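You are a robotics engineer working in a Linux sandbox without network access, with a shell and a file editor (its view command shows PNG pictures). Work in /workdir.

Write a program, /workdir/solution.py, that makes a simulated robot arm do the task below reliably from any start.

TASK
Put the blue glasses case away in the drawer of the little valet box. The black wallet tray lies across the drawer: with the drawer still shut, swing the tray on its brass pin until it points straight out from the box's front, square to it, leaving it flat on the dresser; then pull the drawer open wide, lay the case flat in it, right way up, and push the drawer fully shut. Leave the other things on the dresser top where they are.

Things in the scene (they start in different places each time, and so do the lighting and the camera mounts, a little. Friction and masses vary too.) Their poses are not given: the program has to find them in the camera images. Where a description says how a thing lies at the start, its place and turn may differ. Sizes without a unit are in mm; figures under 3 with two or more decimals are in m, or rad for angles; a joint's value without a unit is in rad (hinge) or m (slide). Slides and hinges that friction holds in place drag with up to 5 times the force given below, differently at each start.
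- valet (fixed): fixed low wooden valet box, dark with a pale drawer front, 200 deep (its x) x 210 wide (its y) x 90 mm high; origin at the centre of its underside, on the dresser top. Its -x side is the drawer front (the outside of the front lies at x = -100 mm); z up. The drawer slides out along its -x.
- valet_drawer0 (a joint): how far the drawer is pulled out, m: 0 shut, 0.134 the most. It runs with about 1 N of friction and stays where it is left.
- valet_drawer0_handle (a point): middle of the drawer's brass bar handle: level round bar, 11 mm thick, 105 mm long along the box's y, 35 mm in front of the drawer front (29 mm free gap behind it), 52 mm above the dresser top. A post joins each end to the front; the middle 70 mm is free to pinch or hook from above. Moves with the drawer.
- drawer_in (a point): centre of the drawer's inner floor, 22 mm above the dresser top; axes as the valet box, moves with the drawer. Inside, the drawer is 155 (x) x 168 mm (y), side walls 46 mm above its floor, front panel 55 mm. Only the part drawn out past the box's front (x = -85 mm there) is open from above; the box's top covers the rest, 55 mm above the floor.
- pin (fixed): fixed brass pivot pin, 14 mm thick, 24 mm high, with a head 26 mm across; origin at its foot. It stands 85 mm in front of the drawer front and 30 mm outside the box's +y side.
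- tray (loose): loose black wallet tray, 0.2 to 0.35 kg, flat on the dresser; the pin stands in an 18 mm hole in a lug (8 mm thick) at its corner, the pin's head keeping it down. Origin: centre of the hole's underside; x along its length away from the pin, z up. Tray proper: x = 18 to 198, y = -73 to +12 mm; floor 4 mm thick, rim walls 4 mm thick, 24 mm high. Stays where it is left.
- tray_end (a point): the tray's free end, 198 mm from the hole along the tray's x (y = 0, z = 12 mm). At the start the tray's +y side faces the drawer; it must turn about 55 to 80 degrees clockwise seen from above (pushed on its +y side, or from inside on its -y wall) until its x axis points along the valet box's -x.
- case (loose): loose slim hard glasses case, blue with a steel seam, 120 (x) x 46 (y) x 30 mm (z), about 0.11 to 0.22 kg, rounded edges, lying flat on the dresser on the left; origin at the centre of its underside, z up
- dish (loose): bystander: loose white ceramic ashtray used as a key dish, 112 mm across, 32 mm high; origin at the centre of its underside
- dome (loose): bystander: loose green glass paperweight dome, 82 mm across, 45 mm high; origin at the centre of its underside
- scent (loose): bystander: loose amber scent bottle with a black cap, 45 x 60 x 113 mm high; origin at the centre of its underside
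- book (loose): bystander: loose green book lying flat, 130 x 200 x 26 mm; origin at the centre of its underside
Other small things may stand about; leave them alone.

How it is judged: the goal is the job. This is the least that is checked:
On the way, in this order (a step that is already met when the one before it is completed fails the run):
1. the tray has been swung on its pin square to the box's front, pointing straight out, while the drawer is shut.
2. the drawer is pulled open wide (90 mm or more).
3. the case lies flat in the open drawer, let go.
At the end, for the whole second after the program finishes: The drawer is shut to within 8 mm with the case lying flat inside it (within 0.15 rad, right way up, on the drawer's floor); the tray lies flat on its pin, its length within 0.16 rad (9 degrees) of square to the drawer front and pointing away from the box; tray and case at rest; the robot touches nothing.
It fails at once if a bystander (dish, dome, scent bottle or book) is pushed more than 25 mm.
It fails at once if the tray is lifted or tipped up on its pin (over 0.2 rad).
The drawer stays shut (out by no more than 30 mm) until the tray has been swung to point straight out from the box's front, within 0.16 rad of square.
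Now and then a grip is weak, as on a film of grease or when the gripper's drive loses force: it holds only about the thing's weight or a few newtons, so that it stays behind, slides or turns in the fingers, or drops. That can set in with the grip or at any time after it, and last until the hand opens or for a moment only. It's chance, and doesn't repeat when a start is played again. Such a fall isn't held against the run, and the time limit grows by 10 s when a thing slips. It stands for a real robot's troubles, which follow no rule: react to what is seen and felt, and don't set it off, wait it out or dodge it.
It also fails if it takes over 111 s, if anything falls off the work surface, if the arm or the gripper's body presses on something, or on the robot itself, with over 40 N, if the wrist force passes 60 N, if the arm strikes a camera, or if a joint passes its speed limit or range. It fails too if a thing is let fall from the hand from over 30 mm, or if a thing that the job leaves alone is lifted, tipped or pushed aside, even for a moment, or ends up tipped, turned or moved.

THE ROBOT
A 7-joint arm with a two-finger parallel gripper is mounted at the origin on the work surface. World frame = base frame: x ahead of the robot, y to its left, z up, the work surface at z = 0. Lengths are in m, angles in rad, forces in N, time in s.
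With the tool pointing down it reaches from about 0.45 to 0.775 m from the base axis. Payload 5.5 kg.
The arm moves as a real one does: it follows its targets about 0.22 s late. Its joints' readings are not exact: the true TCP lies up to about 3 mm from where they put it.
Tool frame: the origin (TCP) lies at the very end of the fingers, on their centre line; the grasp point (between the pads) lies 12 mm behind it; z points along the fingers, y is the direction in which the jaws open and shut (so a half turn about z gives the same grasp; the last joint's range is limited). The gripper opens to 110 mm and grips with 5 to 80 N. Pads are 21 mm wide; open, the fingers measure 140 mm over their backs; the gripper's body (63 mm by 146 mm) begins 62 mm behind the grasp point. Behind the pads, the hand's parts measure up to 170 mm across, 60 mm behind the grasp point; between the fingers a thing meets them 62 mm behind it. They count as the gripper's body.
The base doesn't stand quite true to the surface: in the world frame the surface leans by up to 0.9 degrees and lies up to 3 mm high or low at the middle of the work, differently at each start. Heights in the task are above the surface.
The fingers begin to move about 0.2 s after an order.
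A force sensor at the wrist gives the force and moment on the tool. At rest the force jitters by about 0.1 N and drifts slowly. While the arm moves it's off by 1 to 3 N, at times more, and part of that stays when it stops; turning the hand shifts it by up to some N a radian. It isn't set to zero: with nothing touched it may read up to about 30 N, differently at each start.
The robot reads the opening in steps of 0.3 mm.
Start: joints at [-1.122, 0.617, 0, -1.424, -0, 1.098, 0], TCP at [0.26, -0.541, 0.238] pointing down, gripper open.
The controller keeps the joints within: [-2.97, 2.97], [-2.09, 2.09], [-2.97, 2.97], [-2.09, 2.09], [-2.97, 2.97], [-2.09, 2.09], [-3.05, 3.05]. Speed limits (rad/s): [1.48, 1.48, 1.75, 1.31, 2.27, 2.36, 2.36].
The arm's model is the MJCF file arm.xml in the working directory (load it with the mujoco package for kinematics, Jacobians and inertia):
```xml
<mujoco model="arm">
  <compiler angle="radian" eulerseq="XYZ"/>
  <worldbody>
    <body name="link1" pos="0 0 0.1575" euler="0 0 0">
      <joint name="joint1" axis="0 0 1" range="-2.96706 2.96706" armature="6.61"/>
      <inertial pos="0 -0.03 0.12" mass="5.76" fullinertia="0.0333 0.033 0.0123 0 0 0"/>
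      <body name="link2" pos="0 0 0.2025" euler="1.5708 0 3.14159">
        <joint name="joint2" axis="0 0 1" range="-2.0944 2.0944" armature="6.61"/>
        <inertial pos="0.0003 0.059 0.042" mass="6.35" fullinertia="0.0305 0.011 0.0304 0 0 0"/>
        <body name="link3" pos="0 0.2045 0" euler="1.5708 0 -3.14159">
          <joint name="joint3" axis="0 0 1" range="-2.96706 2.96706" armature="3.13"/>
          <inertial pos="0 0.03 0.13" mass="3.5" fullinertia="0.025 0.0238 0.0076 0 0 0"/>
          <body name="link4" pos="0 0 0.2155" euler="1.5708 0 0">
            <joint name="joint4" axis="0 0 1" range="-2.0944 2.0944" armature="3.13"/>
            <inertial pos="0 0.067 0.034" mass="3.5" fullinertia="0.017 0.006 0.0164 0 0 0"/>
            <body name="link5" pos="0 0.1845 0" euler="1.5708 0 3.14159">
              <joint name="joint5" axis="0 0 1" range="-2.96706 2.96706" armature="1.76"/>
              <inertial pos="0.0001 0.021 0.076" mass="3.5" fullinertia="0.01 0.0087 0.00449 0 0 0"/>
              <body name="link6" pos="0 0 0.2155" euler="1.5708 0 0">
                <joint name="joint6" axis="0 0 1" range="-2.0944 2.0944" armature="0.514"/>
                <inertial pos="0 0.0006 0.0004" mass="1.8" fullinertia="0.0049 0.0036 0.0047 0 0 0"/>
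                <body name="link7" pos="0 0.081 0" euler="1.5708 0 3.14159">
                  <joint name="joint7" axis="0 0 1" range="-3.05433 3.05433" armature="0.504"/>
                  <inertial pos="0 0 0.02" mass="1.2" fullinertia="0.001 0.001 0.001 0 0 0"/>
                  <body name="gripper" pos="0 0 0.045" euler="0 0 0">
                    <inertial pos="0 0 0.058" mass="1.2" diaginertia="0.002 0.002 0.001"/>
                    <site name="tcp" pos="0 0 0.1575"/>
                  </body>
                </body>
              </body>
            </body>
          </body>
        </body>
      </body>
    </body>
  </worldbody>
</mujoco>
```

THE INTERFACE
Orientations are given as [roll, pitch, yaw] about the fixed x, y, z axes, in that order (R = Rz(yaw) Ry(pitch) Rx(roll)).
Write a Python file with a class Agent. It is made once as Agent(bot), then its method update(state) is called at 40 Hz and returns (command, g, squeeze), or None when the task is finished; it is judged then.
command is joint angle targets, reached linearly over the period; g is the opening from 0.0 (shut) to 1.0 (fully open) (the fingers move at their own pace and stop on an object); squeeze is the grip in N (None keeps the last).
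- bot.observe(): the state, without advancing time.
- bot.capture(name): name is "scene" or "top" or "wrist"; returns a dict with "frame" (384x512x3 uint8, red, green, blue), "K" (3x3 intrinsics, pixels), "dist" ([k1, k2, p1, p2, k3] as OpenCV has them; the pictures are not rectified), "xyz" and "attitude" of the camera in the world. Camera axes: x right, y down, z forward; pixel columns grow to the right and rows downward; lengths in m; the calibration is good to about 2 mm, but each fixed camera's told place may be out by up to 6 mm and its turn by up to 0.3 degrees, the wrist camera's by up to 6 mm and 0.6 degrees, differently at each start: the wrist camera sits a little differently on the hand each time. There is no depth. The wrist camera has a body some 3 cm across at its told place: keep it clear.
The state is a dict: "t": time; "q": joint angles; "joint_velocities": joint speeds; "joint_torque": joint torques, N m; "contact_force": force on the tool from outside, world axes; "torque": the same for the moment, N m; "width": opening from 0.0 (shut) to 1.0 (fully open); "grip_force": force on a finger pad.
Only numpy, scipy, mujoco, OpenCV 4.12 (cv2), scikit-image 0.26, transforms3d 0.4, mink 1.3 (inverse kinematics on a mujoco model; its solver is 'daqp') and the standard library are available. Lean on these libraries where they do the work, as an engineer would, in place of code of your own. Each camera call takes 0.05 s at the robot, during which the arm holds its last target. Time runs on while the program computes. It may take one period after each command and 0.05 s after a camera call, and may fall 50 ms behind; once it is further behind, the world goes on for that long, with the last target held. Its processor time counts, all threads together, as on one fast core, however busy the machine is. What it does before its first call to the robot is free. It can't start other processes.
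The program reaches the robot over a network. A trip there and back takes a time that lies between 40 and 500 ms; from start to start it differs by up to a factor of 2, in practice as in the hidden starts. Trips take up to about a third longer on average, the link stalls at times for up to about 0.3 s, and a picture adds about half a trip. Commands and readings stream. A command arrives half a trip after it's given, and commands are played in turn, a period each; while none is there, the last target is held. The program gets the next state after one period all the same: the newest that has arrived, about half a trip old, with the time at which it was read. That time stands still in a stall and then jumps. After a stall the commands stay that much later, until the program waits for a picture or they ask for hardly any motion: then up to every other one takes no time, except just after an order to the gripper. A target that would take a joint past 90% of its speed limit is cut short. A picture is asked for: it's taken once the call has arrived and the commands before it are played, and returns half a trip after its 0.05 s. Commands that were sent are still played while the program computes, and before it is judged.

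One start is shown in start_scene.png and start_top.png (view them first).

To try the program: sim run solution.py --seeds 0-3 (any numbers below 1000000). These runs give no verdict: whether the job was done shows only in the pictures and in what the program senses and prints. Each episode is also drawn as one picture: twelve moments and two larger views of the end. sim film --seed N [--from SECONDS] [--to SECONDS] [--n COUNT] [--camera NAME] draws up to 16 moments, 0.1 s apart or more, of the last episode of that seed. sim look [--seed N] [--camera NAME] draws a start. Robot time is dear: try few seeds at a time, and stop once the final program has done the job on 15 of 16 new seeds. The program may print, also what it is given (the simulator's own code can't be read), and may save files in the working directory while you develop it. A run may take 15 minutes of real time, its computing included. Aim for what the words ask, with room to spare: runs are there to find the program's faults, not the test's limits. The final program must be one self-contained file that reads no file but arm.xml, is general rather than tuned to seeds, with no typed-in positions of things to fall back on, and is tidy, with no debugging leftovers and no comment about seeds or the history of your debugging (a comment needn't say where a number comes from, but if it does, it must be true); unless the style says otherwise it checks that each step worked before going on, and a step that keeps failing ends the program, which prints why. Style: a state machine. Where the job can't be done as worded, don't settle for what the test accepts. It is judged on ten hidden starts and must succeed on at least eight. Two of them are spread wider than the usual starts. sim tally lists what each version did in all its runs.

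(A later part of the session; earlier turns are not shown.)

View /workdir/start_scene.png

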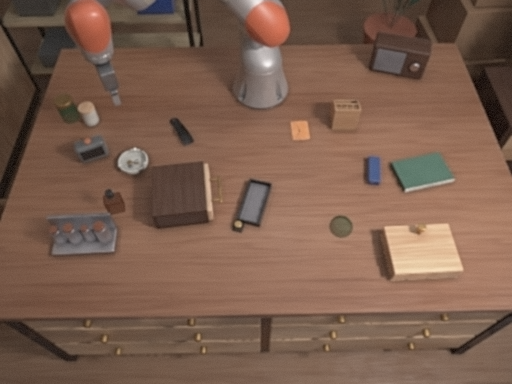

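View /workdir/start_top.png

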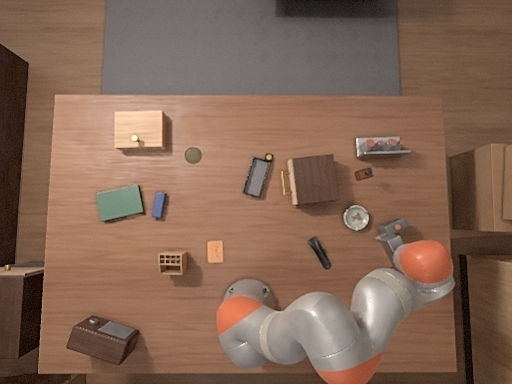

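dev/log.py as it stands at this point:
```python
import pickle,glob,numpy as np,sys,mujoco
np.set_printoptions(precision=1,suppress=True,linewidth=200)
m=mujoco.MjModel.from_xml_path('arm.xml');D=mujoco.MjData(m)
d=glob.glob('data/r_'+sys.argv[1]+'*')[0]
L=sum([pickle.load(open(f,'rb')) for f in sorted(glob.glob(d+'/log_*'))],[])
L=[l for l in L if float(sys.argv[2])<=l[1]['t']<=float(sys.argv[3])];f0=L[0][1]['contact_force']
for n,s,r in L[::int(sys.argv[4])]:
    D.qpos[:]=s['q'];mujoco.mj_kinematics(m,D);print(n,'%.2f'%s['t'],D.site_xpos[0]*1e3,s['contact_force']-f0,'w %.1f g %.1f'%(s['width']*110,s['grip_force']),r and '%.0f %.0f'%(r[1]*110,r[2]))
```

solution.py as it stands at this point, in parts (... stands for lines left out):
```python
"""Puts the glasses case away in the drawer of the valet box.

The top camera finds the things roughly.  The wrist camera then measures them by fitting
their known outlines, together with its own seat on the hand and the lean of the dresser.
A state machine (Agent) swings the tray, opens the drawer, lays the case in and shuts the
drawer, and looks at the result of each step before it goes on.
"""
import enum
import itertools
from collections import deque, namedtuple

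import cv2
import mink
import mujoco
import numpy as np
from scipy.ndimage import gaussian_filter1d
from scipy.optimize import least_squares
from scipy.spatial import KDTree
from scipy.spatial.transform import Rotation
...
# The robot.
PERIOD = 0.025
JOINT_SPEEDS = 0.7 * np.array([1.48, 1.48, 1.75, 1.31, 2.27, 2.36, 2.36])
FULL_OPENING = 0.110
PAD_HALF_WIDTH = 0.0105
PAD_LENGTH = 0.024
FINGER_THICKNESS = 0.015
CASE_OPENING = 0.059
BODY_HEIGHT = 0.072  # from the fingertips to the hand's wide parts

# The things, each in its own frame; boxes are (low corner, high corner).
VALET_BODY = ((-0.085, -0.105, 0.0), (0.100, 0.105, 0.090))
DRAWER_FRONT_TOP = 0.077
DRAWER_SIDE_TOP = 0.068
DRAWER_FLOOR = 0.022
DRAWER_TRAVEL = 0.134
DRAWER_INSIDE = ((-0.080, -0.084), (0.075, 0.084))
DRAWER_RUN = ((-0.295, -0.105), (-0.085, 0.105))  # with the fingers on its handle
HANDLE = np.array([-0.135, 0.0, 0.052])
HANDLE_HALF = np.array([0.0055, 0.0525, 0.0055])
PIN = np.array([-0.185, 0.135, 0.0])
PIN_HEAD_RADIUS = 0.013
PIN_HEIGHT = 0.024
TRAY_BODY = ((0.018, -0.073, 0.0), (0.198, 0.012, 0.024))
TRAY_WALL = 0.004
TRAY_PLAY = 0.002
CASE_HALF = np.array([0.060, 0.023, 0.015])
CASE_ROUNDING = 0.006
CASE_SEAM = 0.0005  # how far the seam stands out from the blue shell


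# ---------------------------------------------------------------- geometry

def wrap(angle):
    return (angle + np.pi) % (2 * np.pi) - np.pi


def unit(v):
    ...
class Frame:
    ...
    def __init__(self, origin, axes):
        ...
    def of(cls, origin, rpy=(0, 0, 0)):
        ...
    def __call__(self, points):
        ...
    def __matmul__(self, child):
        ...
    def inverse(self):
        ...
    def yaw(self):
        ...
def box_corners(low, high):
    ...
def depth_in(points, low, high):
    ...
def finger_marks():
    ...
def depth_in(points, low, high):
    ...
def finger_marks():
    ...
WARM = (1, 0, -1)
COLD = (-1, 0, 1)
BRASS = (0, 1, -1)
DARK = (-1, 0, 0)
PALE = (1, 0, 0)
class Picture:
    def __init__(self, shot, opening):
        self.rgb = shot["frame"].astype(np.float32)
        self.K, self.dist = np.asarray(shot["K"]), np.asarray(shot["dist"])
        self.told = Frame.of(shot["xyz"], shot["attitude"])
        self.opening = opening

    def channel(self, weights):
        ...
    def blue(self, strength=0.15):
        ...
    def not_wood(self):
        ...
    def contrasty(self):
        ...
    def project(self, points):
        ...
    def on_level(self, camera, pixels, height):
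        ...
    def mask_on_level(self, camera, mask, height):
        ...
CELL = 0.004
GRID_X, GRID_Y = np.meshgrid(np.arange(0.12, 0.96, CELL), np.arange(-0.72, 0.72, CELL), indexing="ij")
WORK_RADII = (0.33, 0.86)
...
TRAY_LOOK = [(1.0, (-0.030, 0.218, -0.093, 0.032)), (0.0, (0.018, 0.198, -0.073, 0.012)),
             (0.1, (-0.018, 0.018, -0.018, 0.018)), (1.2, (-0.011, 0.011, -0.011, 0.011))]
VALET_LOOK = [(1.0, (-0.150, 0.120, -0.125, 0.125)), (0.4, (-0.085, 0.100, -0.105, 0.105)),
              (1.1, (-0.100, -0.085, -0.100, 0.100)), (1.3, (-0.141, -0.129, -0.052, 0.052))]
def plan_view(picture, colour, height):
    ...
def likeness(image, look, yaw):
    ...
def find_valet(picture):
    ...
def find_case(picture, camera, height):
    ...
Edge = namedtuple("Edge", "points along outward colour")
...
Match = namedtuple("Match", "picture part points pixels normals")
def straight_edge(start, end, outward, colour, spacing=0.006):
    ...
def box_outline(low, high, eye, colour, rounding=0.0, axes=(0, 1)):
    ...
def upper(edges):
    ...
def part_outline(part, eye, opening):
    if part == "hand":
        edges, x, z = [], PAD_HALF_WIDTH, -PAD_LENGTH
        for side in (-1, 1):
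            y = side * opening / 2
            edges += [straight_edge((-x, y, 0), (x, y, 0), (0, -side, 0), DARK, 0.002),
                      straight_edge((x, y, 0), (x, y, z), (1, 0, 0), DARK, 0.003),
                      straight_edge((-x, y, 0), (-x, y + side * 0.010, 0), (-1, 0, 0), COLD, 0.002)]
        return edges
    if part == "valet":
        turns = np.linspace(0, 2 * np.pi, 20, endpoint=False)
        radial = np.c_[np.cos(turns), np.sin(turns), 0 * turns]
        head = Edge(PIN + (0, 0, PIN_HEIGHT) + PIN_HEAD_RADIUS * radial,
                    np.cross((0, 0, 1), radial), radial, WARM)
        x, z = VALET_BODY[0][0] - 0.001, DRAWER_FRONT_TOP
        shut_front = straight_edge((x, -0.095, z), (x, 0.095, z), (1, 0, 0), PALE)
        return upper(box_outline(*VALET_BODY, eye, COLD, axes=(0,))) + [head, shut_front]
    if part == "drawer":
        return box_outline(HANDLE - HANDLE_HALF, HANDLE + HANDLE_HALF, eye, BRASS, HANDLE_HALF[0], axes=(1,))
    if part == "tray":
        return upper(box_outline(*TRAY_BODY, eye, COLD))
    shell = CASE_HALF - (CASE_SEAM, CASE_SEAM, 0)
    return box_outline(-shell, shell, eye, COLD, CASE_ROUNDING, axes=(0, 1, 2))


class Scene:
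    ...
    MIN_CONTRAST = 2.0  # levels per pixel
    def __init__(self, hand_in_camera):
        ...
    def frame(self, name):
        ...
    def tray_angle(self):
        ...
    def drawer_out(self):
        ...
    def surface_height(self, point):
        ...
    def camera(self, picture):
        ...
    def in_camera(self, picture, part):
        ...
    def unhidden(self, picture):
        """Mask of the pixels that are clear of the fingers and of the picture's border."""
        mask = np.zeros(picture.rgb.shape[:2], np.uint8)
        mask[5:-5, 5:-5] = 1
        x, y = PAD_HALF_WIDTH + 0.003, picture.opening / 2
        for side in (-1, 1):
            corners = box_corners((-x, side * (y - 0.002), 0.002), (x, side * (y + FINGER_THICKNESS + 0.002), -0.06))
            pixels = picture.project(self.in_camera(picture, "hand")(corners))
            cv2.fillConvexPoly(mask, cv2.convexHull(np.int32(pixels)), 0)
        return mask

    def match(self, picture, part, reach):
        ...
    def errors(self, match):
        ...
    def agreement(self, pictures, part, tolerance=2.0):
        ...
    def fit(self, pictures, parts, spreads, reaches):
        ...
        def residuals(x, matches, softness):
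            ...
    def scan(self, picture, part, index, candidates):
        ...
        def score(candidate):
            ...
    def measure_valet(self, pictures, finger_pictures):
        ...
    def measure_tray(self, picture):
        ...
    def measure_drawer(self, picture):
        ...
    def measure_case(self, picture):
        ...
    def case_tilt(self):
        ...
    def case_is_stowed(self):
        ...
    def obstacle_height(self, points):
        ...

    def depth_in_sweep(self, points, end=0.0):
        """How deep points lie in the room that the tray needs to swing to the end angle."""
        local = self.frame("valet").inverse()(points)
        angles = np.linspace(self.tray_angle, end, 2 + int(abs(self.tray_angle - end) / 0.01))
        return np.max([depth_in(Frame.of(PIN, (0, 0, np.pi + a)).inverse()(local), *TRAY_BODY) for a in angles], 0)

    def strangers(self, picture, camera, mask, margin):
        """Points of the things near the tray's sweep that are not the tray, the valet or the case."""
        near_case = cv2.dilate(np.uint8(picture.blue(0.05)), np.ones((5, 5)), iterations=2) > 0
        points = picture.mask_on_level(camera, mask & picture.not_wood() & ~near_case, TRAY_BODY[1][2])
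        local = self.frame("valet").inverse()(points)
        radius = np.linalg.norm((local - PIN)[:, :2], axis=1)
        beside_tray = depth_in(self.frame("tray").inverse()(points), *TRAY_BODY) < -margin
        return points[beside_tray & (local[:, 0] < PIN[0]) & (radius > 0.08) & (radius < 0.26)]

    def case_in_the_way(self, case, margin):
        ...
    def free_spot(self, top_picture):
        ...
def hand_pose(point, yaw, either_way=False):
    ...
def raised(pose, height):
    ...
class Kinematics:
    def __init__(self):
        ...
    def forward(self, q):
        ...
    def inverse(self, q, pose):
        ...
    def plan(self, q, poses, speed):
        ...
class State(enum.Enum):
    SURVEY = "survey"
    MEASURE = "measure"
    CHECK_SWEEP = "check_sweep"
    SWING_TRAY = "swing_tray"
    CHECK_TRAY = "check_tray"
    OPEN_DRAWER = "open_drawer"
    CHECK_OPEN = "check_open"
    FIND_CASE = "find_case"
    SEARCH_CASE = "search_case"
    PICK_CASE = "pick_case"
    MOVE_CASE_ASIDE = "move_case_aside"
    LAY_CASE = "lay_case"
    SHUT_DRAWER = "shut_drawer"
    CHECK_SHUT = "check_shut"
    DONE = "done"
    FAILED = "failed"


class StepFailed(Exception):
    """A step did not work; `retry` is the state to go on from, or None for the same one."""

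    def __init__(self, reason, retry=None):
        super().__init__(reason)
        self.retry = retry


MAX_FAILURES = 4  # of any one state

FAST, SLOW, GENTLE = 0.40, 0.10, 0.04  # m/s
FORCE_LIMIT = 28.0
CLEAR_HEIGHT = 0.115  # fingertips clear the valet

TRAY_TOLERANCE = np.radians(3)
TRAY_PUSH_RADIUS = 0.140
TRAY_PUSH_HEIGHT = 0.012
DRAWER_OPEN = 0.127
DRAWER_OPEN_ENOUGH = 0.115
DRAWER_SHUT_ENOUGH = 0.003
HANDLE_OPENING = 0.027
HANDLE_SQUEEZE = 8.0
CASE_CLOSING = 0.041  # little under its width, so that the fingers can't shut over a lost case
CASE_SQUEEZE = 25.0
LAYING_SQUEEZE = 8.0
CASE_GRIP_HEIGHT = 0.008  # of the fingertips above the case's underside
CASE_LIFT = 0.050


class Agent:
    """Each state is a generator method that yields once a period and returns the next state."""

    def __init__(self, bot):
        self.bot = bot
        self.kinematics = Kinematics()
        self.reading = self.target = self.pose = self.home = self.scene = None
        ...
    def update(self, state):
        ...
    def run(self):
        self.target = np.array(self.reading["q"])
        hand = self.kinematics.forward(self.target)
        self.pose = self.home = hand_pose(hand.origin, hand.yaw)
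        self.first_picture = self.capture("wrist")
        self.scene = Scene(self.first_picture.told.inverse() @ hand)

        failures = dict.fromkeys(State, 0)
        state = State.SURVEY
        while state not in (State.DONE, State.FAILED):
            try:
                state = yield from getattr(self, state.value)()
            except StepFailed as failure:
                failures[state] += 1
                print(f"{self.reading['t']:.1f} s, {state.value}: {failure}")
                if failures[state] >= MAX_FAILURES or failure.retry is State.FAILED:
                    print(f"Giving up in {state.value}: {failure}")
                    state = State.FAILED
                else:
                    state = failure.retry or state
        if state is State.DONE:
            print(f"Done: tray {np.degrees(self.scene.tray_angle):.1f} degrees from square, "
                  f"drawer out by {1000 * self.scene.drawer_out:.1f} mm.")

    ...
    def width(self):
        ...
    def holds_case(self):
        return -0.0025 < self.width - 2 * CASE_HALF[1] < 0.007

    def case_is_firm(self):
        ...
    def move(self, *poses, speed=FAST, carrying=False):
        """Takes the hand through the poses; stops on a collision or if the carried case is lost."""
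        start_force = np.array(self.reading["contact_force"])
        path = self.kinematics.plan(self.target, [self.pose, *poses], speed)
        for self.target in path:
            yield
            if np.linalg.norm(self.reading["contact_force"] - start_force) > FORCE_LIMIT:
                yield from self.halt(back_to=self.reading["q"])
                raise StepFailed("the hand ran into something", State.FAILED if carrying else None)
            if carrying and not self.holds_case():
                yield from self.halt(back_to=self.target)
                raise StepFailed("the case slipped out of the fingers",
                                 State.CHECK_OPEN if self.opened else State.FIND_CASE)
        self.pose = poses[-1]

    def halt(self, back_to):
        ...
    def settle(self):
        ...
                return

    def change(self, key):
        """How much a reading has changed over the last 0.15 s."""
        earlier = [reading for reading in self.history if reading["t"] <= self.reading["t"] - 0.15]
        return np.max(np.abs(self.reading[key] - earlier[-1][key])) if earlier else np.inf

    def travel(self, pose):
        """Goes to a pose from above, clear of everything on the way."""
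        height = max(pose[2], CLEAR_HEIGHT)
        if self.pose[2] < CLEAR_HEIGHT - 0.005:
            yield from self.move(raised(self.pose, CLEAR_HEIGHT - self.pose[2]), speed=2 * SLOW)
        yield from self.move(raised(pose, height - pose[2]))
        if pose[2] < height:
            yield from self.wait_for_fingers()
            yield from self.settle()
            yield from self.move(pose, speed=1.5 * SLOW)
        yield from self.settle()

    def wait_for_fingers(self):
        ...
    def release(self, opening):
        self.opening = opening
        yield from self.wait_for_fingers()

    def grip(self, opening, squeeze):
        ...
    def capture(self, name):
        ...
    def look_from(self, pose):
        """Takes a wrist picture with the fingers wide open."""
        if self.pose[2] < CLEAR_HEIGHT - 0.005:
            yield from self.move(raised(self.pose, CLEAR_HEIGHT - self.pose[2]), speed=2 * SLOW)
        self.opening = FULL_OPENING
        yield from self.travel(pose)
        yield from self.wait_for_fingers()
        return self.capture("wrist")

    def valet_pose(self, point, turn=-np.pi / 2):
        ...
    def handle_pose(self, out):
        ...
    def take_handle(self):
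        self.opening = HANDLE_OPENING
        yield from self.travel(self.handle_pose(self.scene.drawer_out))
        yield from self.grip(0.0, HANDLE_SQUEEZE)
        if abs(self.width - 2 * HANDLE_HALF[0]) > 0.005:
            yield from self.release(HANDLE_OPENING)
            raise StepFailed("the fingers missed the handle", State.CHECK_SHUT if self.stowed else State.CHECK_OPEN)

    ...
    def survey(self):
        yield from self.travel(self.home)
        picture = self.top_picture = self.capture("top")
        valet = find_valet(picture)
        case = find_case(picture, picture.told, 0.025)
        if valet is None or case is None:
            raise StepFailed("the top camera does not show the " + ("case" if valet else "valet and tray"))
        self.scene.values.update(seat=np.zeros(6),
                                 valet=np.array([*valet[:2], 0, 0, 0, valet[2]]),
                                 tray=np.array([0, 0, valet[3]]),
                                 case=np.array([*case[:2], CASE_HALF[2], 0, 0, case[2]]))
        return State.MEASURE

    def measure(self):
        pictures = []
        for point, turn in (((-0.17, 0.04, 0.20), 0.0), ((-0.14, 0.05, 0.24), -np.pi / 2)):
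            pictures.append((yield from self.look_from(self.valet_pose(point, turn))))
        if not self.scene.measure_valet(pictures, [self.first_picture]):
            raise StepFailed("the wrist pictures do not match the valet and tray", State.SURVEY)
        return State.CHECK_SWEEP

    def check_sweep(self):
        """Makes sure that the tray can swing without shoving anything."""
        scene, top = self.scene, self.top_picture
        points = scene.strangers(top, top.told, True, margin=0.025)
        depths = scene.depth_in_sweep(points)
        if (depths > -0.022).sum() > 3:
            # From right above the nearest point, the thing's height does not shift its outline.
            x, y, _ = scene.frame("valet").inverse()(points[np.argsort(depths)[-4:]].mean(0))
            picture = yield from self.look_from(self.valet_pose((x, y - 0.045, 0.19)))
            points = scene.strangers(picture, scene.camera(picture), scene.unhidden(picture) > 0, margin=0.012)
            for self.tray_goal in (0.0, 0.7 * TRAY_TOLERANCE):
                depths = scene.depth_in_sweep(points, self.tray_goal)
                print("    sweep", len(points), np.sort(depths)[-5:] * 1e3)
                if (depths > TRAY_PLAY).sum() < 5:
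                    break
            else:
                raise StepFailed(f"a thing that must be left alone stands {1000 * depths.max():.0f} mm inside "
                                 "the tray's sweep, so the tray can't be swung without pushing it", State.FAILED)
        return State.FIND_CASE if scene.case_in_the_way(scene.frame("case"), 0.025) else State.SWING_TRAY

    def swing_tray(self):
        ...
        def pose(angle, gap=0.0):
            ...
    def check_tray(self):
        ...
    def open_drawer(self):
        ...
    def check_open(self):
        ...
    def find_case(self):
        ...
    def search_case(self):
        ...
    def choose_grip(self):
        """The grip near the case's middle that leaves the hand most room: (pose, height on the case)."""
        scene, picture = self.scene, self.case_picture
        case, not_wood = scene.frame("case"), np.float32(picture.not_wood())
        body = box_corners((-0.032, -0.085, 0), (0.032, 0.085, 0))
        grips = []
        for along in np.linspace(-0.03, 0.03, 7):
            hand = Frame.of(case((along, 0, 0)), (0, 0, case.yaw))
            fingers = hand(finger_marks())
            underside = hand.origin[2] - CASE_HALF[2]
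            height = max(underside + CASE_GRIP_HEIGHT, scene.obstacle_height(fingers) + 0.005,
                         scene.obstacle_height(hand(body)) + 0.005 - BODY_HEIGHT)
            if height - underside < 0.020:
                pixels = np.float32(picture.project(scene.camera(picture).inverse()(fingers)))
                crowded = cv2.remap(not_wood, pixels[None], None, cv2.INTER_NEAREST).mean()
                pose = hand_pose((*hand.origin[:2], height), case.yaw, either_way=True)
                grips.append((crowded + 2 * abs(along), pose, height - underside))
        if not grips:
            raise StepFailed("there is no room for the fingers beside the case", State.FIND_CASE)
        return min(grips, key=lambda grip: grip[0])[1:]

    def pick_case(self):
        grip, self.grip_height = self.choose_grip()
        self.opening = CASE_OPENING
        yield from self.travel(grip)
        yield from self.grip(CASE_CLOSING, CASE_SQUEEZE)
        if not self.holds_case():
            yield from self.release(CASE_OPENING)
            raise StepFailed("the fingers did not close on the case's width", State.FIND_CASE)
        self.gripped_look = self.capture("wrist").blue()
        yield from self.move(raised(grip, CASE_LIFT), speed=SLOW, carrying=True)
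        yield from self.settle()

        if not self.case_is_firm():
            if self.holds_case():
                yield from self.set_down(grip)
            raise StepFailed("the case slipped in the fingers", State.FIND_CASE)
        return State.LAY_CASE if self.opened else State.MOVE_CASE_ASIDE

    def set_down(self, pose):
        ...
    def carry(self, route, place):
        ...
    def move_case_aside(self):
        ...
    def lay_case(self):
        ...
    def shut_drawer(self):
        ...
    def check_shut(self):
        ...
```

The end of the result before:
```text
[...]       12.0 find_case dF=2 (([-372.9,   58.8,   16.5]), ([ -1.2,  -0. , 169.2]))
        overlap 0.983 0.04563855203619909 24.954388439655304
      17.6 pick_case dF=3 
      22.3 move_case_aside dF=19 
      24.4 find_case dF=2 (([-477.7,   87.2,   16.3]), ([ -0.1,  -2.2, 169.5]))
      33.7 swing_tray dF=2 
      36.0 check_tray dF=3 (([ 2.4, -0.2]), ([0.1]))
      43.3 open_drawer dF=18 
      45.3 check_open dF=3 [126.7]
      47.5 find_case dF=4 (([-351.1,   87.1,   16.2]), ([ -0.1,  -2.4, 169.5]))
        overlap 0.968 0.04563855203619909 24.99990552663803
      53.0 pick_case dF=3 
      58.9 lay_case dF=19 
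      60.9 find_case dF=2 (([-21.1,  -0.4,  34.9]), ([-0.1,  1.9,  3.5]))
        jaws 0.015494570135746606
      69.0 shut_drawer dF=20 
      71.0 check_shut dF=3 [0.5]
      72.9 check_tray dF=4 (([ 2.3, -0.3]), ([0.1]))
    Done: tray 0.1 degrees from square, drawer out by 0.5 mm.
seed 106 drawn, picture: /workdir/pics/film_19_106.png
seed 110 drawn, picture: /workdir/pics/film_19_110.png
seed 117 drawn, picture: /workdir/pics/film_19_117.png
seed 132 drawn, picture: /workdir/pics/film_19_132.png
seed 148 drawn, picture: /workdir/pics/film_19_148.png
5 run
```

```bash
cd /workdir; cat > dev/t5.py <<'E'
import pickle,glob,time,sys
exec(open('dev/p1.py').read())
ims=[]
for d in sys.argv[1:]:
  for f in glob.glob('data/r_'+d+'/pic_*check_sweep.pkl'):
    shot,w,st,(v,o,a)=pickle.load(open(f,'rb'));S=Scene(Frame(o,a));S.values=v;p=Picture(shot,w)
    I=shot['frame'][:,:,::-1].copy();C=S.camera(p).inverse()
    cv2.drawContours(I,cv2.findContours(np.uint8(p.not_wood()),0,1)[0],-1,(255,0,0))
    T=lambda a:S.frame('valet')@Frame.of(PIN,(0,0,np.pi+a))
    P=np.array([T(a)((.198,-.073,.024)) for a in np.linspace(S.tray_angle,0,40)]+[T(0)((.018,-.073,.024))])
    cv2.polylines(I,[np.int32(np.round(p.project(C(P))))],0,(0,255,255));ims.append(I)
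cv2.imwrite('b.png',np.hstack(ims))
E
python dev/t5.py 218812_18446 218812_18445 218812_18447 218822_19416; python dev/log.py 218822_19416 55.5 59.2 4;  python dev/log.py 218812_18444 16.5 19.6 4
```

View /workdir/b.png

View /workdir/pics/film_19_148.png

```text
lay_case 55.50 [502.  -38.8 109.4] [0. 0. 0.] w 45.6 g 25.0 41 25
lay_case 55.60 [500.8 -43.5 109.4] [-0.5  0.  -0.4] w 45.6 g 25.0 41 25
lay_case 55.69 [500.3 -45.3 109.4] [-0.8  0.7 -0.4] w 45.6 g 25.0 41 25
lay_case 55.80 [500.1 -46.1 109.4] [-0.4  0.8 -0.6] w 45.6 g 25.0 41 25
lay_case 55.90 [500.  -46.3 109.4] [-0.2  0.9 -0.7] w 45.6 g 25.0 41 25
lay_case 55.99 [500.  -46.4 109.4] [-0.2  0.9 -0.5] w 45.6 g 25.0 41 25
lay_case 56.10 [500.  -46.5 109.4] [-0.4  0.8 -0.5] w 45.6 g 25.0 41 25
lay_case 56.20 [500.  -46.5 109.4] [-0.4  0.9 -0.5] w 45.6 g 25.0 41 25
lay_case 56.27 [500.  -46.5 109.4] [-0.5  0.7 -0.5] w 45.6 g 25.0 41 25
lay_case 56.40 [500.  -46.5 108.6] [-0.1  1.   0.1] w 45.6 g 25.0 41 25
lay_case 56.49 [500.1 -46.5 105.8] [-0.2  0.8  0.6] w 45.6 g 25.0 41 25
lay_case 56.59 [500.2 -46.5  99.9] [-0.2  0.6  0.6] w 45.6 g 25.0 41 25
lay_case 56.69 [500.1 -46.5  92.6] [0.1 1.  0. ] w 45.6 g 25.0 41 25
lay_case 56.80 [500.2 -46.5  83.4] [-0.2  0.3  0.6] w 45.6 g 25.0 41 25
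lay_case 56.88 [500.2 -46.5  76.5] [ 0.2  0.1 -0.4] w 45.6 g 25.0 41 8
lay_case 56.99 [500.1 -46.5  65.6] [ 0.5  1.  -1. ] w 45.6 g 25.0 41 8
lay_case 57.09 [500.  -46.5  58. ] [-0.1  0.3 -1.2] w 45.6 g 25.0 41 8
lay_case 57.18 [500.  -46.5  53.6] [-0.2  0.7 -1.3] w 45.6 g 8.0 41 8
lay_case 57.28 [499.9 -46.5  51.4] [-0.4  0.7 -1. ] w 45.6 g 8.0 41 8
lay_case 57.39 [500.  -46.5  50.3] [ 0.   1.2 -0.4] w 45.6 g 8.0 41 8
lay_case 57.50 [500.  -46.5  49.2] [ 0.   0.9 -0.3] w 45.6 g 8.0 41 8
lay_case 57.60 [500.  -46.5  47.1] [-0.1  1.1 -0.5] w 45.6 g 8.0 41 8
lay_case 57.70 [500.  -46.5  44. ] [-0.2  0.7 -0.6] w 45.6 g 8.0 41 8
lay_case 57.79 [500.  -46.5  40.7] [-0.1  1.4 -0.3] w 45.6 g 8.0 41 8
lay_case 57.90 [500.  -46.5  36.7] [ 0.5  0.5 -0.7] w 45.6 g 8.0 41 8
lay_case 57.98 [500.  -46.5  33.9] [ 0.1  0.7 -0.7] w 45.6 g 8.0 41 8
lay_case 58.09 [500.  -46.5  31.6] [-0.2  0.6 -0.9] w 45.6 g 8.0 41 8
lay_case 58.18 [500.  -46.5  30.7] [-2.4 -0.6 10.8] w 45.9 g 8.0 41 8
lay_case 58.29 [500.1 -46.6  30.4] [-3.6 -0.6 16.6] w 45.9 g 8.0 41 8
lay_case 58.40 [500.1 -46.6  30.3] [-3.5 -0.6 16.7] w 45.9 g 8.0 59 8
lay_case 58.49 [500.1 -46.6  30.3] [-3.9 -0.5 18. ] w 45.9 g 8.0 59 8
lay_case 58.60 [500.1 -46.6  30.2] [-3.5 -0.4 16.8] w 45.9 g 8.0 59 8
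lay_case 58.63 [500.1 -46.6  30.2] [-3.8 -0.5 17.3] w 45.9 g 8.0 59 8
lay_case 58.78 [500.1 -46.6  30.2] [1.7 0.4 2.2] w 46.5 g 0.0 59 8
find_case 58.88 [500.  -46.5  30. ] [-0.   1.   1.6] w 57.2 g 0.0 59 8
find_case 59.00 [500.  -46.5  30. ] [-0.1  1.   1.7] w 58.9 g 0.0 59 8
find_case 59.09 [500.  -46.5  30. ] [-0.2  0.9  1.7] w 58.9 g 0.0 59 8
find_case 59.19 [500.  -46.5  30. ] [-0.   1.   1.6] w 58.9 g 0.0 59 8
move_case_aside 16.52 [490.6 222.   56.7] [0. 0. 0.] w 45.6 g 25.0 41 25
move_case_aside 16.59 [489.2 223.   56.7] [ 0.4 -0.2  0.2] w 45.6 g 25.0 41 25
move_case_aside 16.72 [488.3 223.7  56.7] [ 0.5 -0.4 -0.2] w 45.6 g 25.0 41 25
move_case_aside 16.82 [488.1 223.9  56.7] [ 0.4 -0.6 -0.3] w 45.6 g 25.0 41 25
move_case_aside 16.91 [488.  223.9  56.7] [ 0.4 -0.5 -0.2] w 45.6 g 25.0 41 25
move_case_aside 17.02 [488.  224.   56.7] [ 0.4 -0.4 -0.2] w 45.6 g 25.0 41 25
move_case_aside 17.09 [488.  224.   56.7] [ 0.4 -0.5 -0.1] w 45.6 g 25.0 41 25
move_case_aside 17.21 [488.  224.   56.4] [ 0.7 -0.1  0.3] w 45.6 g 25.0 41 25
move_case_aside 17.31 [488.  224.   54.7] [ 0.7 -0.4  1. ] w 45.6 g 25.0 41 25
move_case_aside 17.41 [488.1 224.   50. ] [ 0.8 -0.9  0.6] w 45.6 g 25.0 41 25
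move_case_aside 17.51 [488.1 224.   42.8] [ 0.5 -1.  -0.2] w 45.6 g 25.0 41 8
move_case_aside 17.61 [488.  224.   35.6] [ 0.8 -0.7 -0.4] w 45.6 g 25.0 41 8
move_case_aside 17.71 [487.9 224.   30.7] [ 1.  -0.3 -0.8] w 45.9 g 8.0 41 8
move_case_aside 17.82 [487.9 224.   28.1] [ 0.9 -0.3  0.1] w 45.9 g 8.0 41 8
move_case_aside 17.92 [487.9 224.   27.2] [ 0.8 -0.7  0.1] w 45.9 g 8.0 41 8
move_case_aside 18.00 [487.9 224.   26.7] [ 0.7 -0.4  0.3] w 45.9 g 8.0 41 8
move_case_aside 18.12 [488.  224.   25.4] [ 0.9 -0.4  0.6] w 45.9 g 8.0 41 8
move_case_aside 18.22 [488.  224.   23.1] [ 0.5 -0.4  0.7] w 45.9 g 8.0 41 8
move_case_aside 18.30 [488.  224.   20.5] [0.6 0.  0.3] w 45.9 g 8.0 41 8
move_case_aside 18.42 [488.  224.   16.2] [ 1.1 -0.3  0.1] w 45.9 g 8.0 41 8
move_case_aside 18.51 [488.  224.   12.8] [ 0.9 -0.5 -0.4] w 45.9 g 8.0 41 8
move_case_aside 18.62 [487.9 224.    9.6] [ 0.5 -1.2 -0.1] w 45.9 g 8.0 41 8
move_case_aside 18.72 [487.9 224.    7.9] [ 0.7 -0.7 -0.2] w 45.9 g 8.0 41 8
move_case_aside 18.82 [488.  224.    7.4] [-3.  -1.9 16.7] w 45.9 g 8.0 41 8
move_case_aside 18.92 [488.1 224.1   7.2] [-2.9 -1.6 16.7] w 45.9 g 8.0 41 8
move_case_aside 19.02 [488.1 224.1   7.1] [-3.  -1.7 17.7] w 45.9 g 8.0 59 8
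move_case_aside 19.10 [488.1 224.1   7.1] [-3.1 -1.7 18.2] w 45.9 g 8.0 59 8
move_case_aside 19.10 [488.1 224.1   7.1] [-3.1 -1.7 18.2] w 45.9 g 8.0 59 8
move_case_aside 19.31 [488.1 224.1   7. ] [-3.1 -1.7 18. ] w 45.9 g 8.0 59 8
move_case_aside 19.42 [488.  224.    6.8] [ 0.6 -0.6  2. ] w 56.1 g 0.0 59 8
find_case 19.52 [488.  224.    6.7] [ 0.6 -0.6  2. ] w 58.6 g 0.0 59 8
find_case 19.60 [488.  224.    6.7] [ 0.6 -0.6  2.2] w 58.9 g 0.0 59 8
```

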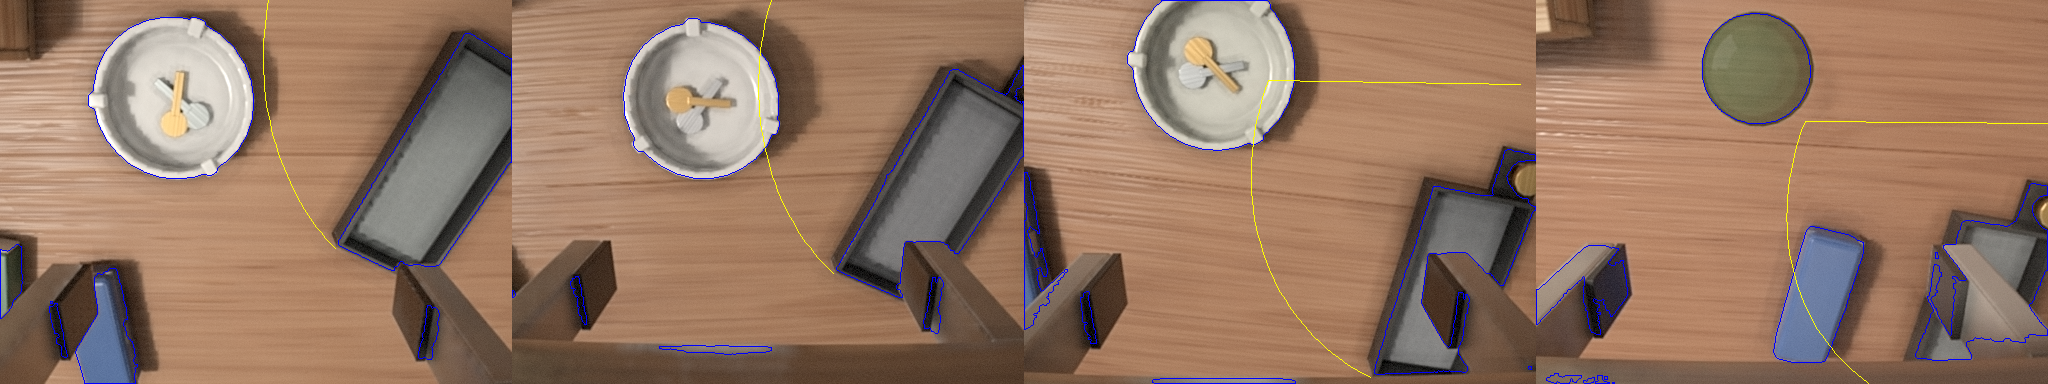

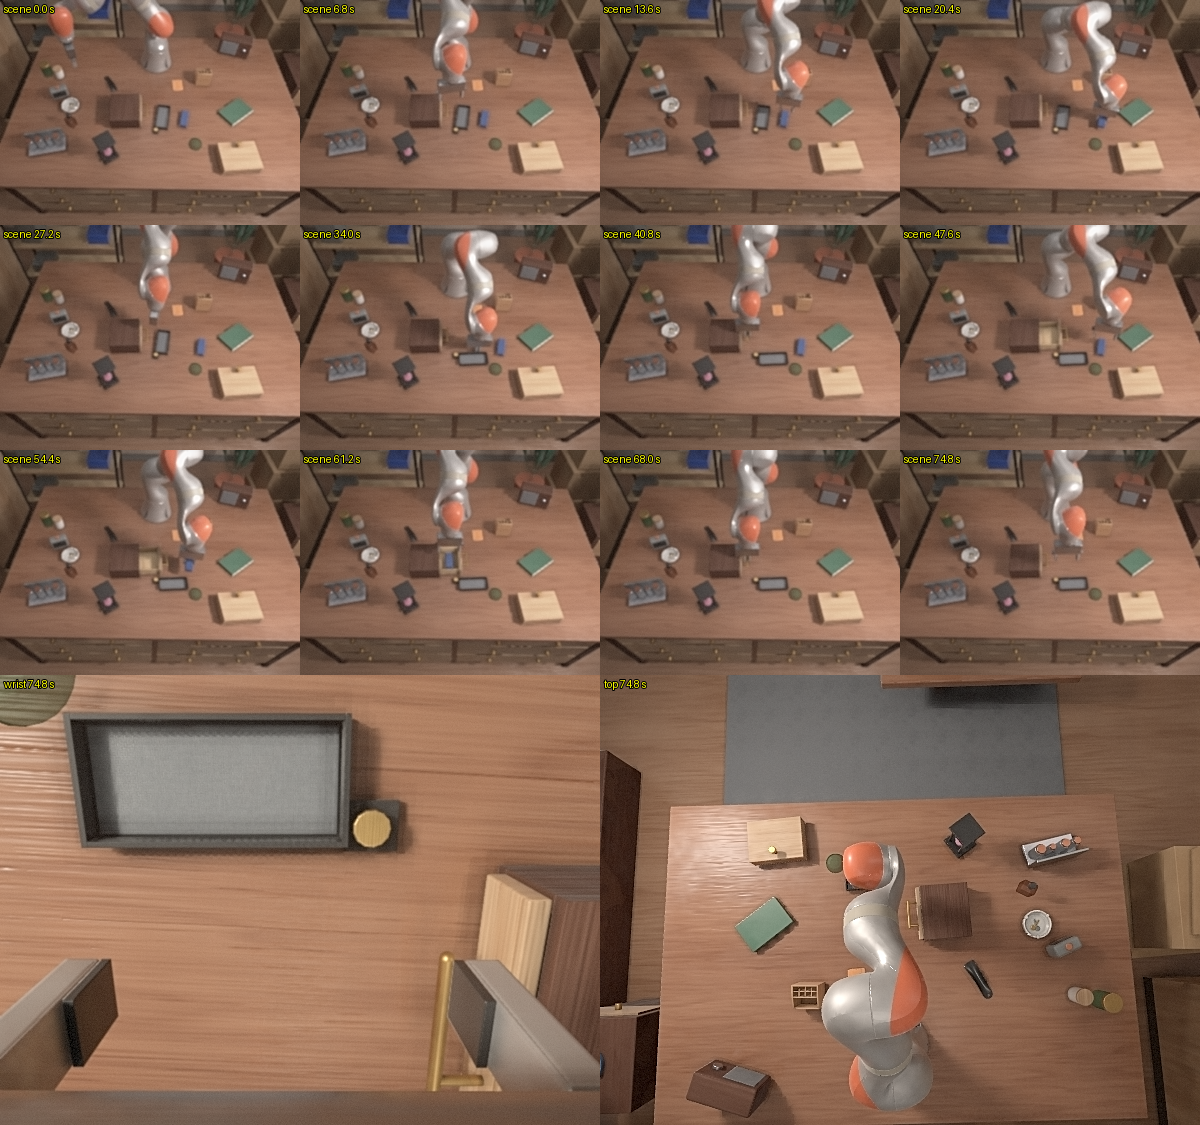

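```bash
cd /workdir; cat dev/p1.py dev/p2.py > solution.py; python - <<'E'
import re
def rep(s,a,b):
    assert s.count(a)==1,a
    return s.replace(a,b)
s=open('solution.py').read()
s=re.sub(r' *print\("    .*\n','',s)
s=rep(s,"            self.case_is_firm()\n","") if "            self.case_is_firm()\n" in s else s
s=rep(s,'''        """Mask of the pixels that are clear of the fingers and of the picture's border."""''','''        """Mask of the pixels that are clear of the hand and of the picture's border."""''')
a=s.index("        for side in (-1, 1):\n            corners = box_corners((-x, side");b=s.index("        return mask\n")
s=s[:a]+'''        boxes = [((-x, side * (y - 0.002), 0.002), (x, side * (y + FINGER_THICKNESS + 0.002), -0.06))
                 for side in (-1, 1)]
        boxes.append(((-BODY_HALF[0], -0.05, -BODY_HEIGHT), (0, 0.05, -BODY_HEIGHT)))
        for box in boxes:
            pixels = picture.project(self.in_camera(picture, "hand")(box_corners(*box)))
            cv2.fillConvexPoly(mask, cv2.convexHull(np.int32(pixels)), 0)
'''+s[b:]
s=rep(s,"CASE_OPENING = 0.059\nBODY_HEIGHT = 0.072  # from the fingertips to the hand's wide parts\n","BODY_HEIGHT = 0.072  # from the fingertips to the hand's wide parts\nBODY_HALF = np.array([0.032, 0.085, 0.0])\n")
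s=rep(s,"body = box_corners((-0.032, -0.085, 0), (0.032, 0.085, 0))","body = box_corners(-BODY_HALF, BODY_HALF)")
# gather the job's settings at the top
a=s.index("MAX_FAILURES = 4");b=s.index("class Agent:")
block=s[a:b];s=s[:a]+s[b:]
block=block.replace("CASE_CLOSING","CASE_OPENING = 0.059\nCASE_CLOSING").replace("CASE_SQUEEZE = 25.0","CASE_SQUEEZE = 18.0").replace("LAYING_SQUEEZE = 8.0","LAYING_SQUEEZE = 7.0")
s=rep(s,"from the blue shell\n\n\n","from the blue shell\n\n# The job.\n"+block)
s=rep(s,'''class StepFailed(Exception):
    """A step did not work; `retry` is the state to go on from, or None for the same one."""
''','''# Where to go on from when a state fails; a state that is not listed is tried again.
RECOVERY = {
    State.MEASURE: State.SURVEY,
    State.SWING_TRAY: State.CHECK_TRAY,
    State.OPEN_DRAWER: State.CHECK_OPEN,
    State.PICK_CASE: State.FIND_CASE,
    State.MOVE_CASE_ASIDE: State.FIND_CASE,
    State.LAY_CASE: State.CHECK_OPEN,
    State.SHUT_DRAWER: State.CHECK_SHUT,
}


class StepFailed(Exception):
    """A step did not work; `retry` names the state to go on from, if it isn't the usual one."""
''')
s=rep(s,'''                print(f"{self.reading['t']:.1f} s, {state.value}: {failure}")
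''','')
s=rep(s,'''                    state = failure.retry or state''','''                    print(f"Recovering in {state.value}: {failure}")
                    state = failure.retry or RECOVERY.get(state, state)''')
s=rep(s,'''slipped out of the fingers",
                                 State.CHECK_OPEN if self.opened else State.FIND_CASE)''','''slipped out of the fingers")''')
s=rep(s,'''missed the handle", State.CHECK_SHUT if self.stowed else State.CHECK_OPEN)''','''missed the handle")''')
s=rep(s,'''valet and tray", State.SURVEY)''','''valet and tray")''')
for m in ("beside the case","case's width","in the fingers"): s=rep(s,m+'", State.FIND_CASE)',m+'")')
s=rep(s,"return -0.0025 < self.width - 2 * CASE_HALF[1] < 0.007","return self.width > CASE_CLOSING + 0.0025")
s=rep(s,'''        if not self.holds_case():
            yield from self.release(CASE_OPENING)''','''        if not self.holds_case() or self.width > 2 * CASE_HALF[1] + 0.007:
            yield from self.release(CASE_OPENING)''')
s=rep(s,'''        self.opening = opening
        yield from self.wait_for_fingers()''','''        self.opening = min(max(opening, self.width + 0.006), FULL_OPENING)
        yield from self.wait_for_fingers()''')
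s=rep(s,'''    def strangers(self, picture, camera, mask, margin):''','''    def strangers(self, picture, camera, margin, mask=True):''')
s=rep(s,"scene.strangers(top, top.told, True, margin=0.025)","scene.strangers(top, top.told, 0.025)")
s=rep(s,'''            x, y, _ = scene.frame("valet").inverse()(points[np.argsort(depths)[-4:]].mean(0))
''','''            nearest = points[np.argsort(depths)[-4:]].mean(0)
            x, y, _ = scene.frame("valet").inverse()(nearest)
''')
s=rep(s,'''scene.strangers(picture, scene.camera(picture), scene.unhidden(picture) > 0, margin=0.012)
''','''scene.strangers(picture, scene.camera(picture), 0.012, scene.unhidden(picture) > 0)
            points = points[np.linalg.norm(points - nearest, axis=1) < 0.06]
''')
s=rep(s,'''        height = max(pose[2], CLEAR_HEIGHT)
        if self.pose[2] < CLEAR_HEIGHT - 0.005:
            yield from self.move(raised(self.pose, CLEAR_HEIGHT - self.pose[2]), speed=2 * SLOW)
''','''        height = max(pose[2], CLEAR_HEIGHT)
        yield from self.rise()
''')
s=rep(s,'''        if self.pose[2] < CLEAR_HEIGHT - 0.005:
            yield from self.move(raised(self.pose, CLEAR_HEIGHT - self.pose[2]), speed=2 * SLOW)
        self.opening = FULL''','''        yield from self.rise()
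        self.opening = FULL''')
s=rep(s,'''    def travel(self, pose):''','''    def rise(self):
        if self.pose[2] < CLEAR_HEIGHT - 0.005:
            yield from self.move(raised(self.pose, CLEAR_HEIGHT - self.pose[2]), speed=2 * SLOW)

    def travel(self, pose):''')
s=rep(s,'''drawer, and looks at the result of each step before it goes on.
''','''drawer, and looks at the result of each step before it goes on.  If the case lies in the way
of the tray or the drawer it is first moved aside; if anything else stands in the tray's
sweep, the program leaves everything as it is and says so.
''')
open('solution.py','w').write(s)
d=open('dev/dbg.py').read()
d+='''    def case_is_firm(s):
        r=super().case_is_firm();print('    firm',r,round(s.width*1e3,1),round(s.reading['grip_force'],1));return r
'''
open('dev/dbg.py','w').write(d)
E
cat > dev/t6.py <<'E'
import pickle,glob,sys
exec(open('solution.py').read())
ims=[]
for d in ['218812_18445','218822_19416','218812_18447']:
    shot,w,st,(v,o,a)=pickle.load(open(glob.glob('data/r_'+d+'/pic_*check_sweep.pkl')[0],'rb'));S=Scene(Frame(o,a));S.values=v;p=Picture(shot,w)
    I=shot['frame'][:,:,::-1].copy();cv2.drawContours(I,cv2.findContours(S.unhidden(p),0,1)[0],-1,(0,255,0));ims.append(I)
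cv2.imwrite('b.png',np.hstack(ims))
E
python dev/t6.py; cat solution.py dev/dbg.py > dev/run.py; sim run dev/run.py --seeds 200-207 | grep -vE "survey|drawn"
```

View /workdir/b.png

```text
seed 200: ran (56.93 s, 1.6 s of it while the program computed)
  peaks (forces smoothed over 0.04 s; joint_speed as a share of its limit): {'wrist_N': 24.26, 'joint_speed': 0.7}
  printed:
    id 218969_24670
      7.5 measure dF=4 (([ 1.4,  2.2, -1.7, -1.3,  2.6,  8.8]), ([  523.4,  -188.4,     2.3,     7.8,    -8.6, -1663.2]), ([62.9]))
      7.5 check_sweep dF=0 
      15.4 swing_tray dF=3 
      17.7 check_tray dF=4 (([2.3, 0.5]), ([0.1]))
      25.1 open_drawer dF=19 
      27.2 check_open dF=3 [126.4]
      29.6 find_case dF=4 (([-445.9, -127.7,   17.1]), ([ -0.5,   4.1, 135.1]))
        firm True 45.6 18.0
      35.1 pick_case dF=3 
      41.3 lay_case dF=3 
      43.2 find_case dF=2 (([-21.5,   0. ,  35.3]), ([ -0.3,   1.5, 175. ]))
      51.3 shut_drawer dF=25 
      53.3 check_shut dF=3 [0.5]
      55.2 check_tray dF=3 (([2.2, 0.5]), ([0.1]))
    Done: tray 0.1 degrees from square, drawer out by 0.5 mm.
seed 201: ran (55.86 s, 1.56 s of it while the program computed)
  peaks (forces smoothed over 0.04 s; joint_speed as a share of its limit): {'wrist_N': 19.76, 'joint_speed': 0.69}
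  printed:
    id 218969_24671
      7.3 measure dF=5 (([ 1.2,  0.6, -2.1, -0.8, -2.9, -9.7]), ([  555.4,  -329.7,    -2.4,    -5.5,    -4. , -1539.2]), ([70.]))
      7.3 check_sweep dF=0 
      15.6 swing_tray dF=3 
      18.0 check_tray dF=4 (([2.3, 0.8]), ([0.5]))
      24.9 open_drawer dF=17 
      26.9 check_open dF=3 [126.7]
      29.4 find_case dF=4 (([-516.6, -184.4,   15.7]), ([ 0. , -2.7, 15.6]))
        firm True 45.6 18.0
      34.7 pick_case dF=2 
      40.9 lay_case dF=3 
      42.8 find_case dF=2 (([-21.6,   0.4,  33.7]), ([ 0.4, -0.5,  1.8]))
      50.5 shut_drawer dF=20 
      52.4 check_shut dF=3 [0.6]
      54.2 check_tray dF=4 (([2.2, 0.8]), ([0.5]))
    Done: tray 0.5 degrees from square, drawer out by 0.6 mm.
seed 202: ran (55.63 s, 1.55 s of it while the program computed)
  peaks (forces smoothed over 0.04 s; joint_speed as a share of its limit): {'wrist_N': 20.21, 'joint_speed': 0.69}
  printed:
    id 218969_24675
      7.0 measure dF=4 (([ 3.2, -3. , -3.2,  0.1, -3.6,  0.2]), ([  538.3,  -345.4,    -1.5,   -11.6,    -6.2, -1512.3]), ([75.]))
      7.0 check_sweep dF=0 
      15.6 swing_tray dF=3 
      17.9 check_tray dF=3 (([2.5, 0.8]), ([0.5]))
      25.0 open_drawer dF=17 
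      27.0 check_open dF=2 [126.9]
      29.2 find_case dF=4 (([-444.2,  -85.9,   17. ]), ([ 0.4, -1.2, 51.9]))
        firm True 45.6 18.0
      34.6 pick_case dF=2 
      40.5 lay_case dF=3 
      42.4 find_case dF=2 (([-21.1,  -1.1,  35.2]), ([ 0.1, -2.1,  3.3]))
      50.2 shut_drawer dF=20 
      52.2 check_shut dF=3 [0.6]
      53.9 check_tray dF=5 (([2.4, 0.9]), ([0.5]))
    Done: tray 0.5 degrees from square, drawer out by 0.6 mm.
seed 203: ran (55.03 s, 1.66 s of it while the program computed)
  peaks (forces smoothed over 0.04 s; joint_speed as a share of its limit): {'wrist_N': 20.66, 'joint_speed': 0.7}
  printed:
    id 218969_24674
      7.4 measure dF=6 (([-1.3,  0.1, -5.8, -4.3,  2.6, -0.8]), ([  507.4,  -199. ,     3.2,    -4.3,   -11. , -1651.5]), ([60.5]))
      7.4 check_sweep dF=0 
      15.1 swing_tray dF=4 
      17.4 check_tray dF=4 (([2.8, 1. ]), ([0.4]))
      24.4 open_drawer dF=16 
      26.5 check_open dF=3 [126.9]
      28.8 find_case dF=5 (([-458.4,  -59.2,   14.2]), ([ 0.2,  0.3, 47.9]))
        firm True 45.9 18.0
      34.0 pick_case dF=3 
      39.8 lay_case dF=3 
      41.8 find_case dF=2 (([-21.1,  -1.1,  35. ]), ([  0.2,   1.7, 175.3]))
      49.5 shut_drawer dF=21 
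      51.5 check_shut dF=3 [0.2]
      53.3 check_tray dF=3 (([2.7, 1. ]), ([0.4]))
    Done: tray 0.4 degrees from square, drawer out by 0.2 mm.
seed 204: ran (55.63 s, 1.43 s of it while the program computed)
  peaks (forces smoothed over 0.04 s; joint_speed as a share of its limit): {'wrist_N': 20.32, 'joint_speed': 0.7}
  printed:
    id 219005_26916
      7.0 measure dF=3 (([ 1.6,  0.8, -2. ,  2.6,  0.7,  6. ]), ([  498.3,  -218.1,     1.8,    -9.3,     1.6, -1652.7]), ([58.9]))
      9.1 check_sweep dF=5 
      16.9 swing_tray dF=3 
      19.3 check_tray dF=4 (([2.4, 0.9]), ([0.5]))
      26.1 open_drawer dF=16 
      28.1 check_open dF=3 [126.7]
      30.1 find_case dF=4 (([-323.1, -113.2,   12.8]), ([ 0.7, -2.8, 18.8]))
        firm True 45.6 18.0
      35.2 pick_case dF=3 
      40.5 lay_case dF=3 
      42.5 find_case dF=2 (([-21.5,   0.8,  34.4]), ([ -0.4,  -0.1, 175.3]))
      50.2 shut_drawer dF=21 
      52.1 check_shut dF=3 [0.5]
      53.9 check_tray dF=3 (([2.4, 0.9]), ([0.4]))
    Done: tray 0.4 degrees from square, drawer out by 0.5 mm.
seed 205: ran (54.87 s, 1.45 s of it while the program computed)
  peaks (forces smoothed over 0.04 s; joint_speed as a share of its limit): {'wrist_N': 21.37, 'joint_speed': 0.7}
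  printed:
    id 219005_26968
      6.8 measure dF=4 (([ 3. ,  4.7,  3.1,  0.9, -1.2, -5.1]), ([  482.3,  -296. ,     0.9,    -7.4,    -9.2, -1661.2]), ([71.2]))
      6.8 check_sweep dF=0 
      15.0 swing_tray dF=3 
      17.5 check_tray dF=3 (([1.8, 0.6]), ([0.4]))
      24.5 open_drawer dF=19 
      26.5 check_open dF=3 [127.]
      28.6 find_case dF=4 (([-375.9,  -34.6,   17.4]), ([ -0.7,   1.1, 156.1]))
        firm True 45.6 18.0
      33.8 pick_case dF=3 
      39.5 lay_case dF=3 
      41.5 find_case dF=2 (([-21. ,  -0.6,  34.9]), ([ -1. ,   0.5, 174.7]))
      49.2 shut_drawer dF=22 
      51.4 check_shut dF=3 [0.3]
      53.1 check_tray dF=3 (([1.8, 0.6]), ([0.4]))
    Done: tray 0.4 degrees from square, drawer out by 0.3 mm.
seed 206: ran (55.48 s, 1.56 s of it while the program computed)
  peaks (forces smoothed over 0.04 s; joint_speed as a share of its limit): {'wrist_N': 21.44, 'joint_speed': 0.7}
  printed:
    id 219006_26971
      7.2 measure dF=4 (([ 1.1,  3.5, -1.4,  0.4, -3. ,  8. ]), ([  540.8,  -217.5,    -0.6,     1.5,   -10.8, -1622.3]), ([78.9]))
      7.2 check_sweep dF=0 
      16.0 swing_tray dF=2 
      18.3 check_tray dF=5 (([2.1, 0.9]), ([0.3]))
      25.3 open_drawer dF=16 
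      27.4 check_open dF=3 [126.8]
      29.4 find_case dF=4 (([-304.4, -143.8,   14.6]), ([ 0.9, -0.9, 18.1]))
        firm True 45.6 18.0
      34.7 pick_case dF=3 
      40.1 lay_case dF=4 
      42.1 find_case dF=2 (([-21.3,  -0.4,  35.5]), ([ -0.3,   1.9, 177. ]))
      49.9 shut_drawer dF=21 
      51.9 check_shut dF=3 [0.3]
      53.8 check_tray dF=3 (([2. , 0.9]), ([0.3]))
    Done: tray 0.3 degrees from square, drawer out by 0.3 mm.
seed 207: ran (57.49 s, 1.53 s of it while the program computed)
  peaks (forces smoothed over 0.04 s; joint_speed as a share of its limit): {'wrist_N': 21.86, 'joint_speed': 0.7}
  printed:
    id 219008_27259
      7.2 measure dF=5 (([ 2.5,  5.1,  1.5, -1.7,  5.6, -4.2]), ([  568.5,  -338.5,     3.6,   -14.5,   -11.9, -1542.4]), ([70.5]))
      7.2 check_sweep dF=0 
      15.7 swing_tray dF=2 
      18.0 check_tray dF=5 (([2.5, 0.7]), ([0.3]))
      25.3 open_drawer dF=18 
      27.4 check_open dF=3 [126.4]
      29.9 find_case dF=4 (([-493.1,  -93.7,   19.6]), ([ 0.3, -0.5, 73. ]))
        firm True 45.9 18.0
      35.6 pick_case dF=2 
      41.9 lay_case dF=3 
      43.8 find_case dF=2 (([-21.5,  -0.2,  35.6]), ([0.4, 1.4, 1.6]))
      51.8 shut_drawer dF=21 
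      53.8 check_shut dF=3 [0.5]
      55.7 check_tray dF=3 (([2.4, 0.7]), ([0.3]))
    Done: tray 0.3 degrees from square, drawer out by 0.5 mm.
8 run
```

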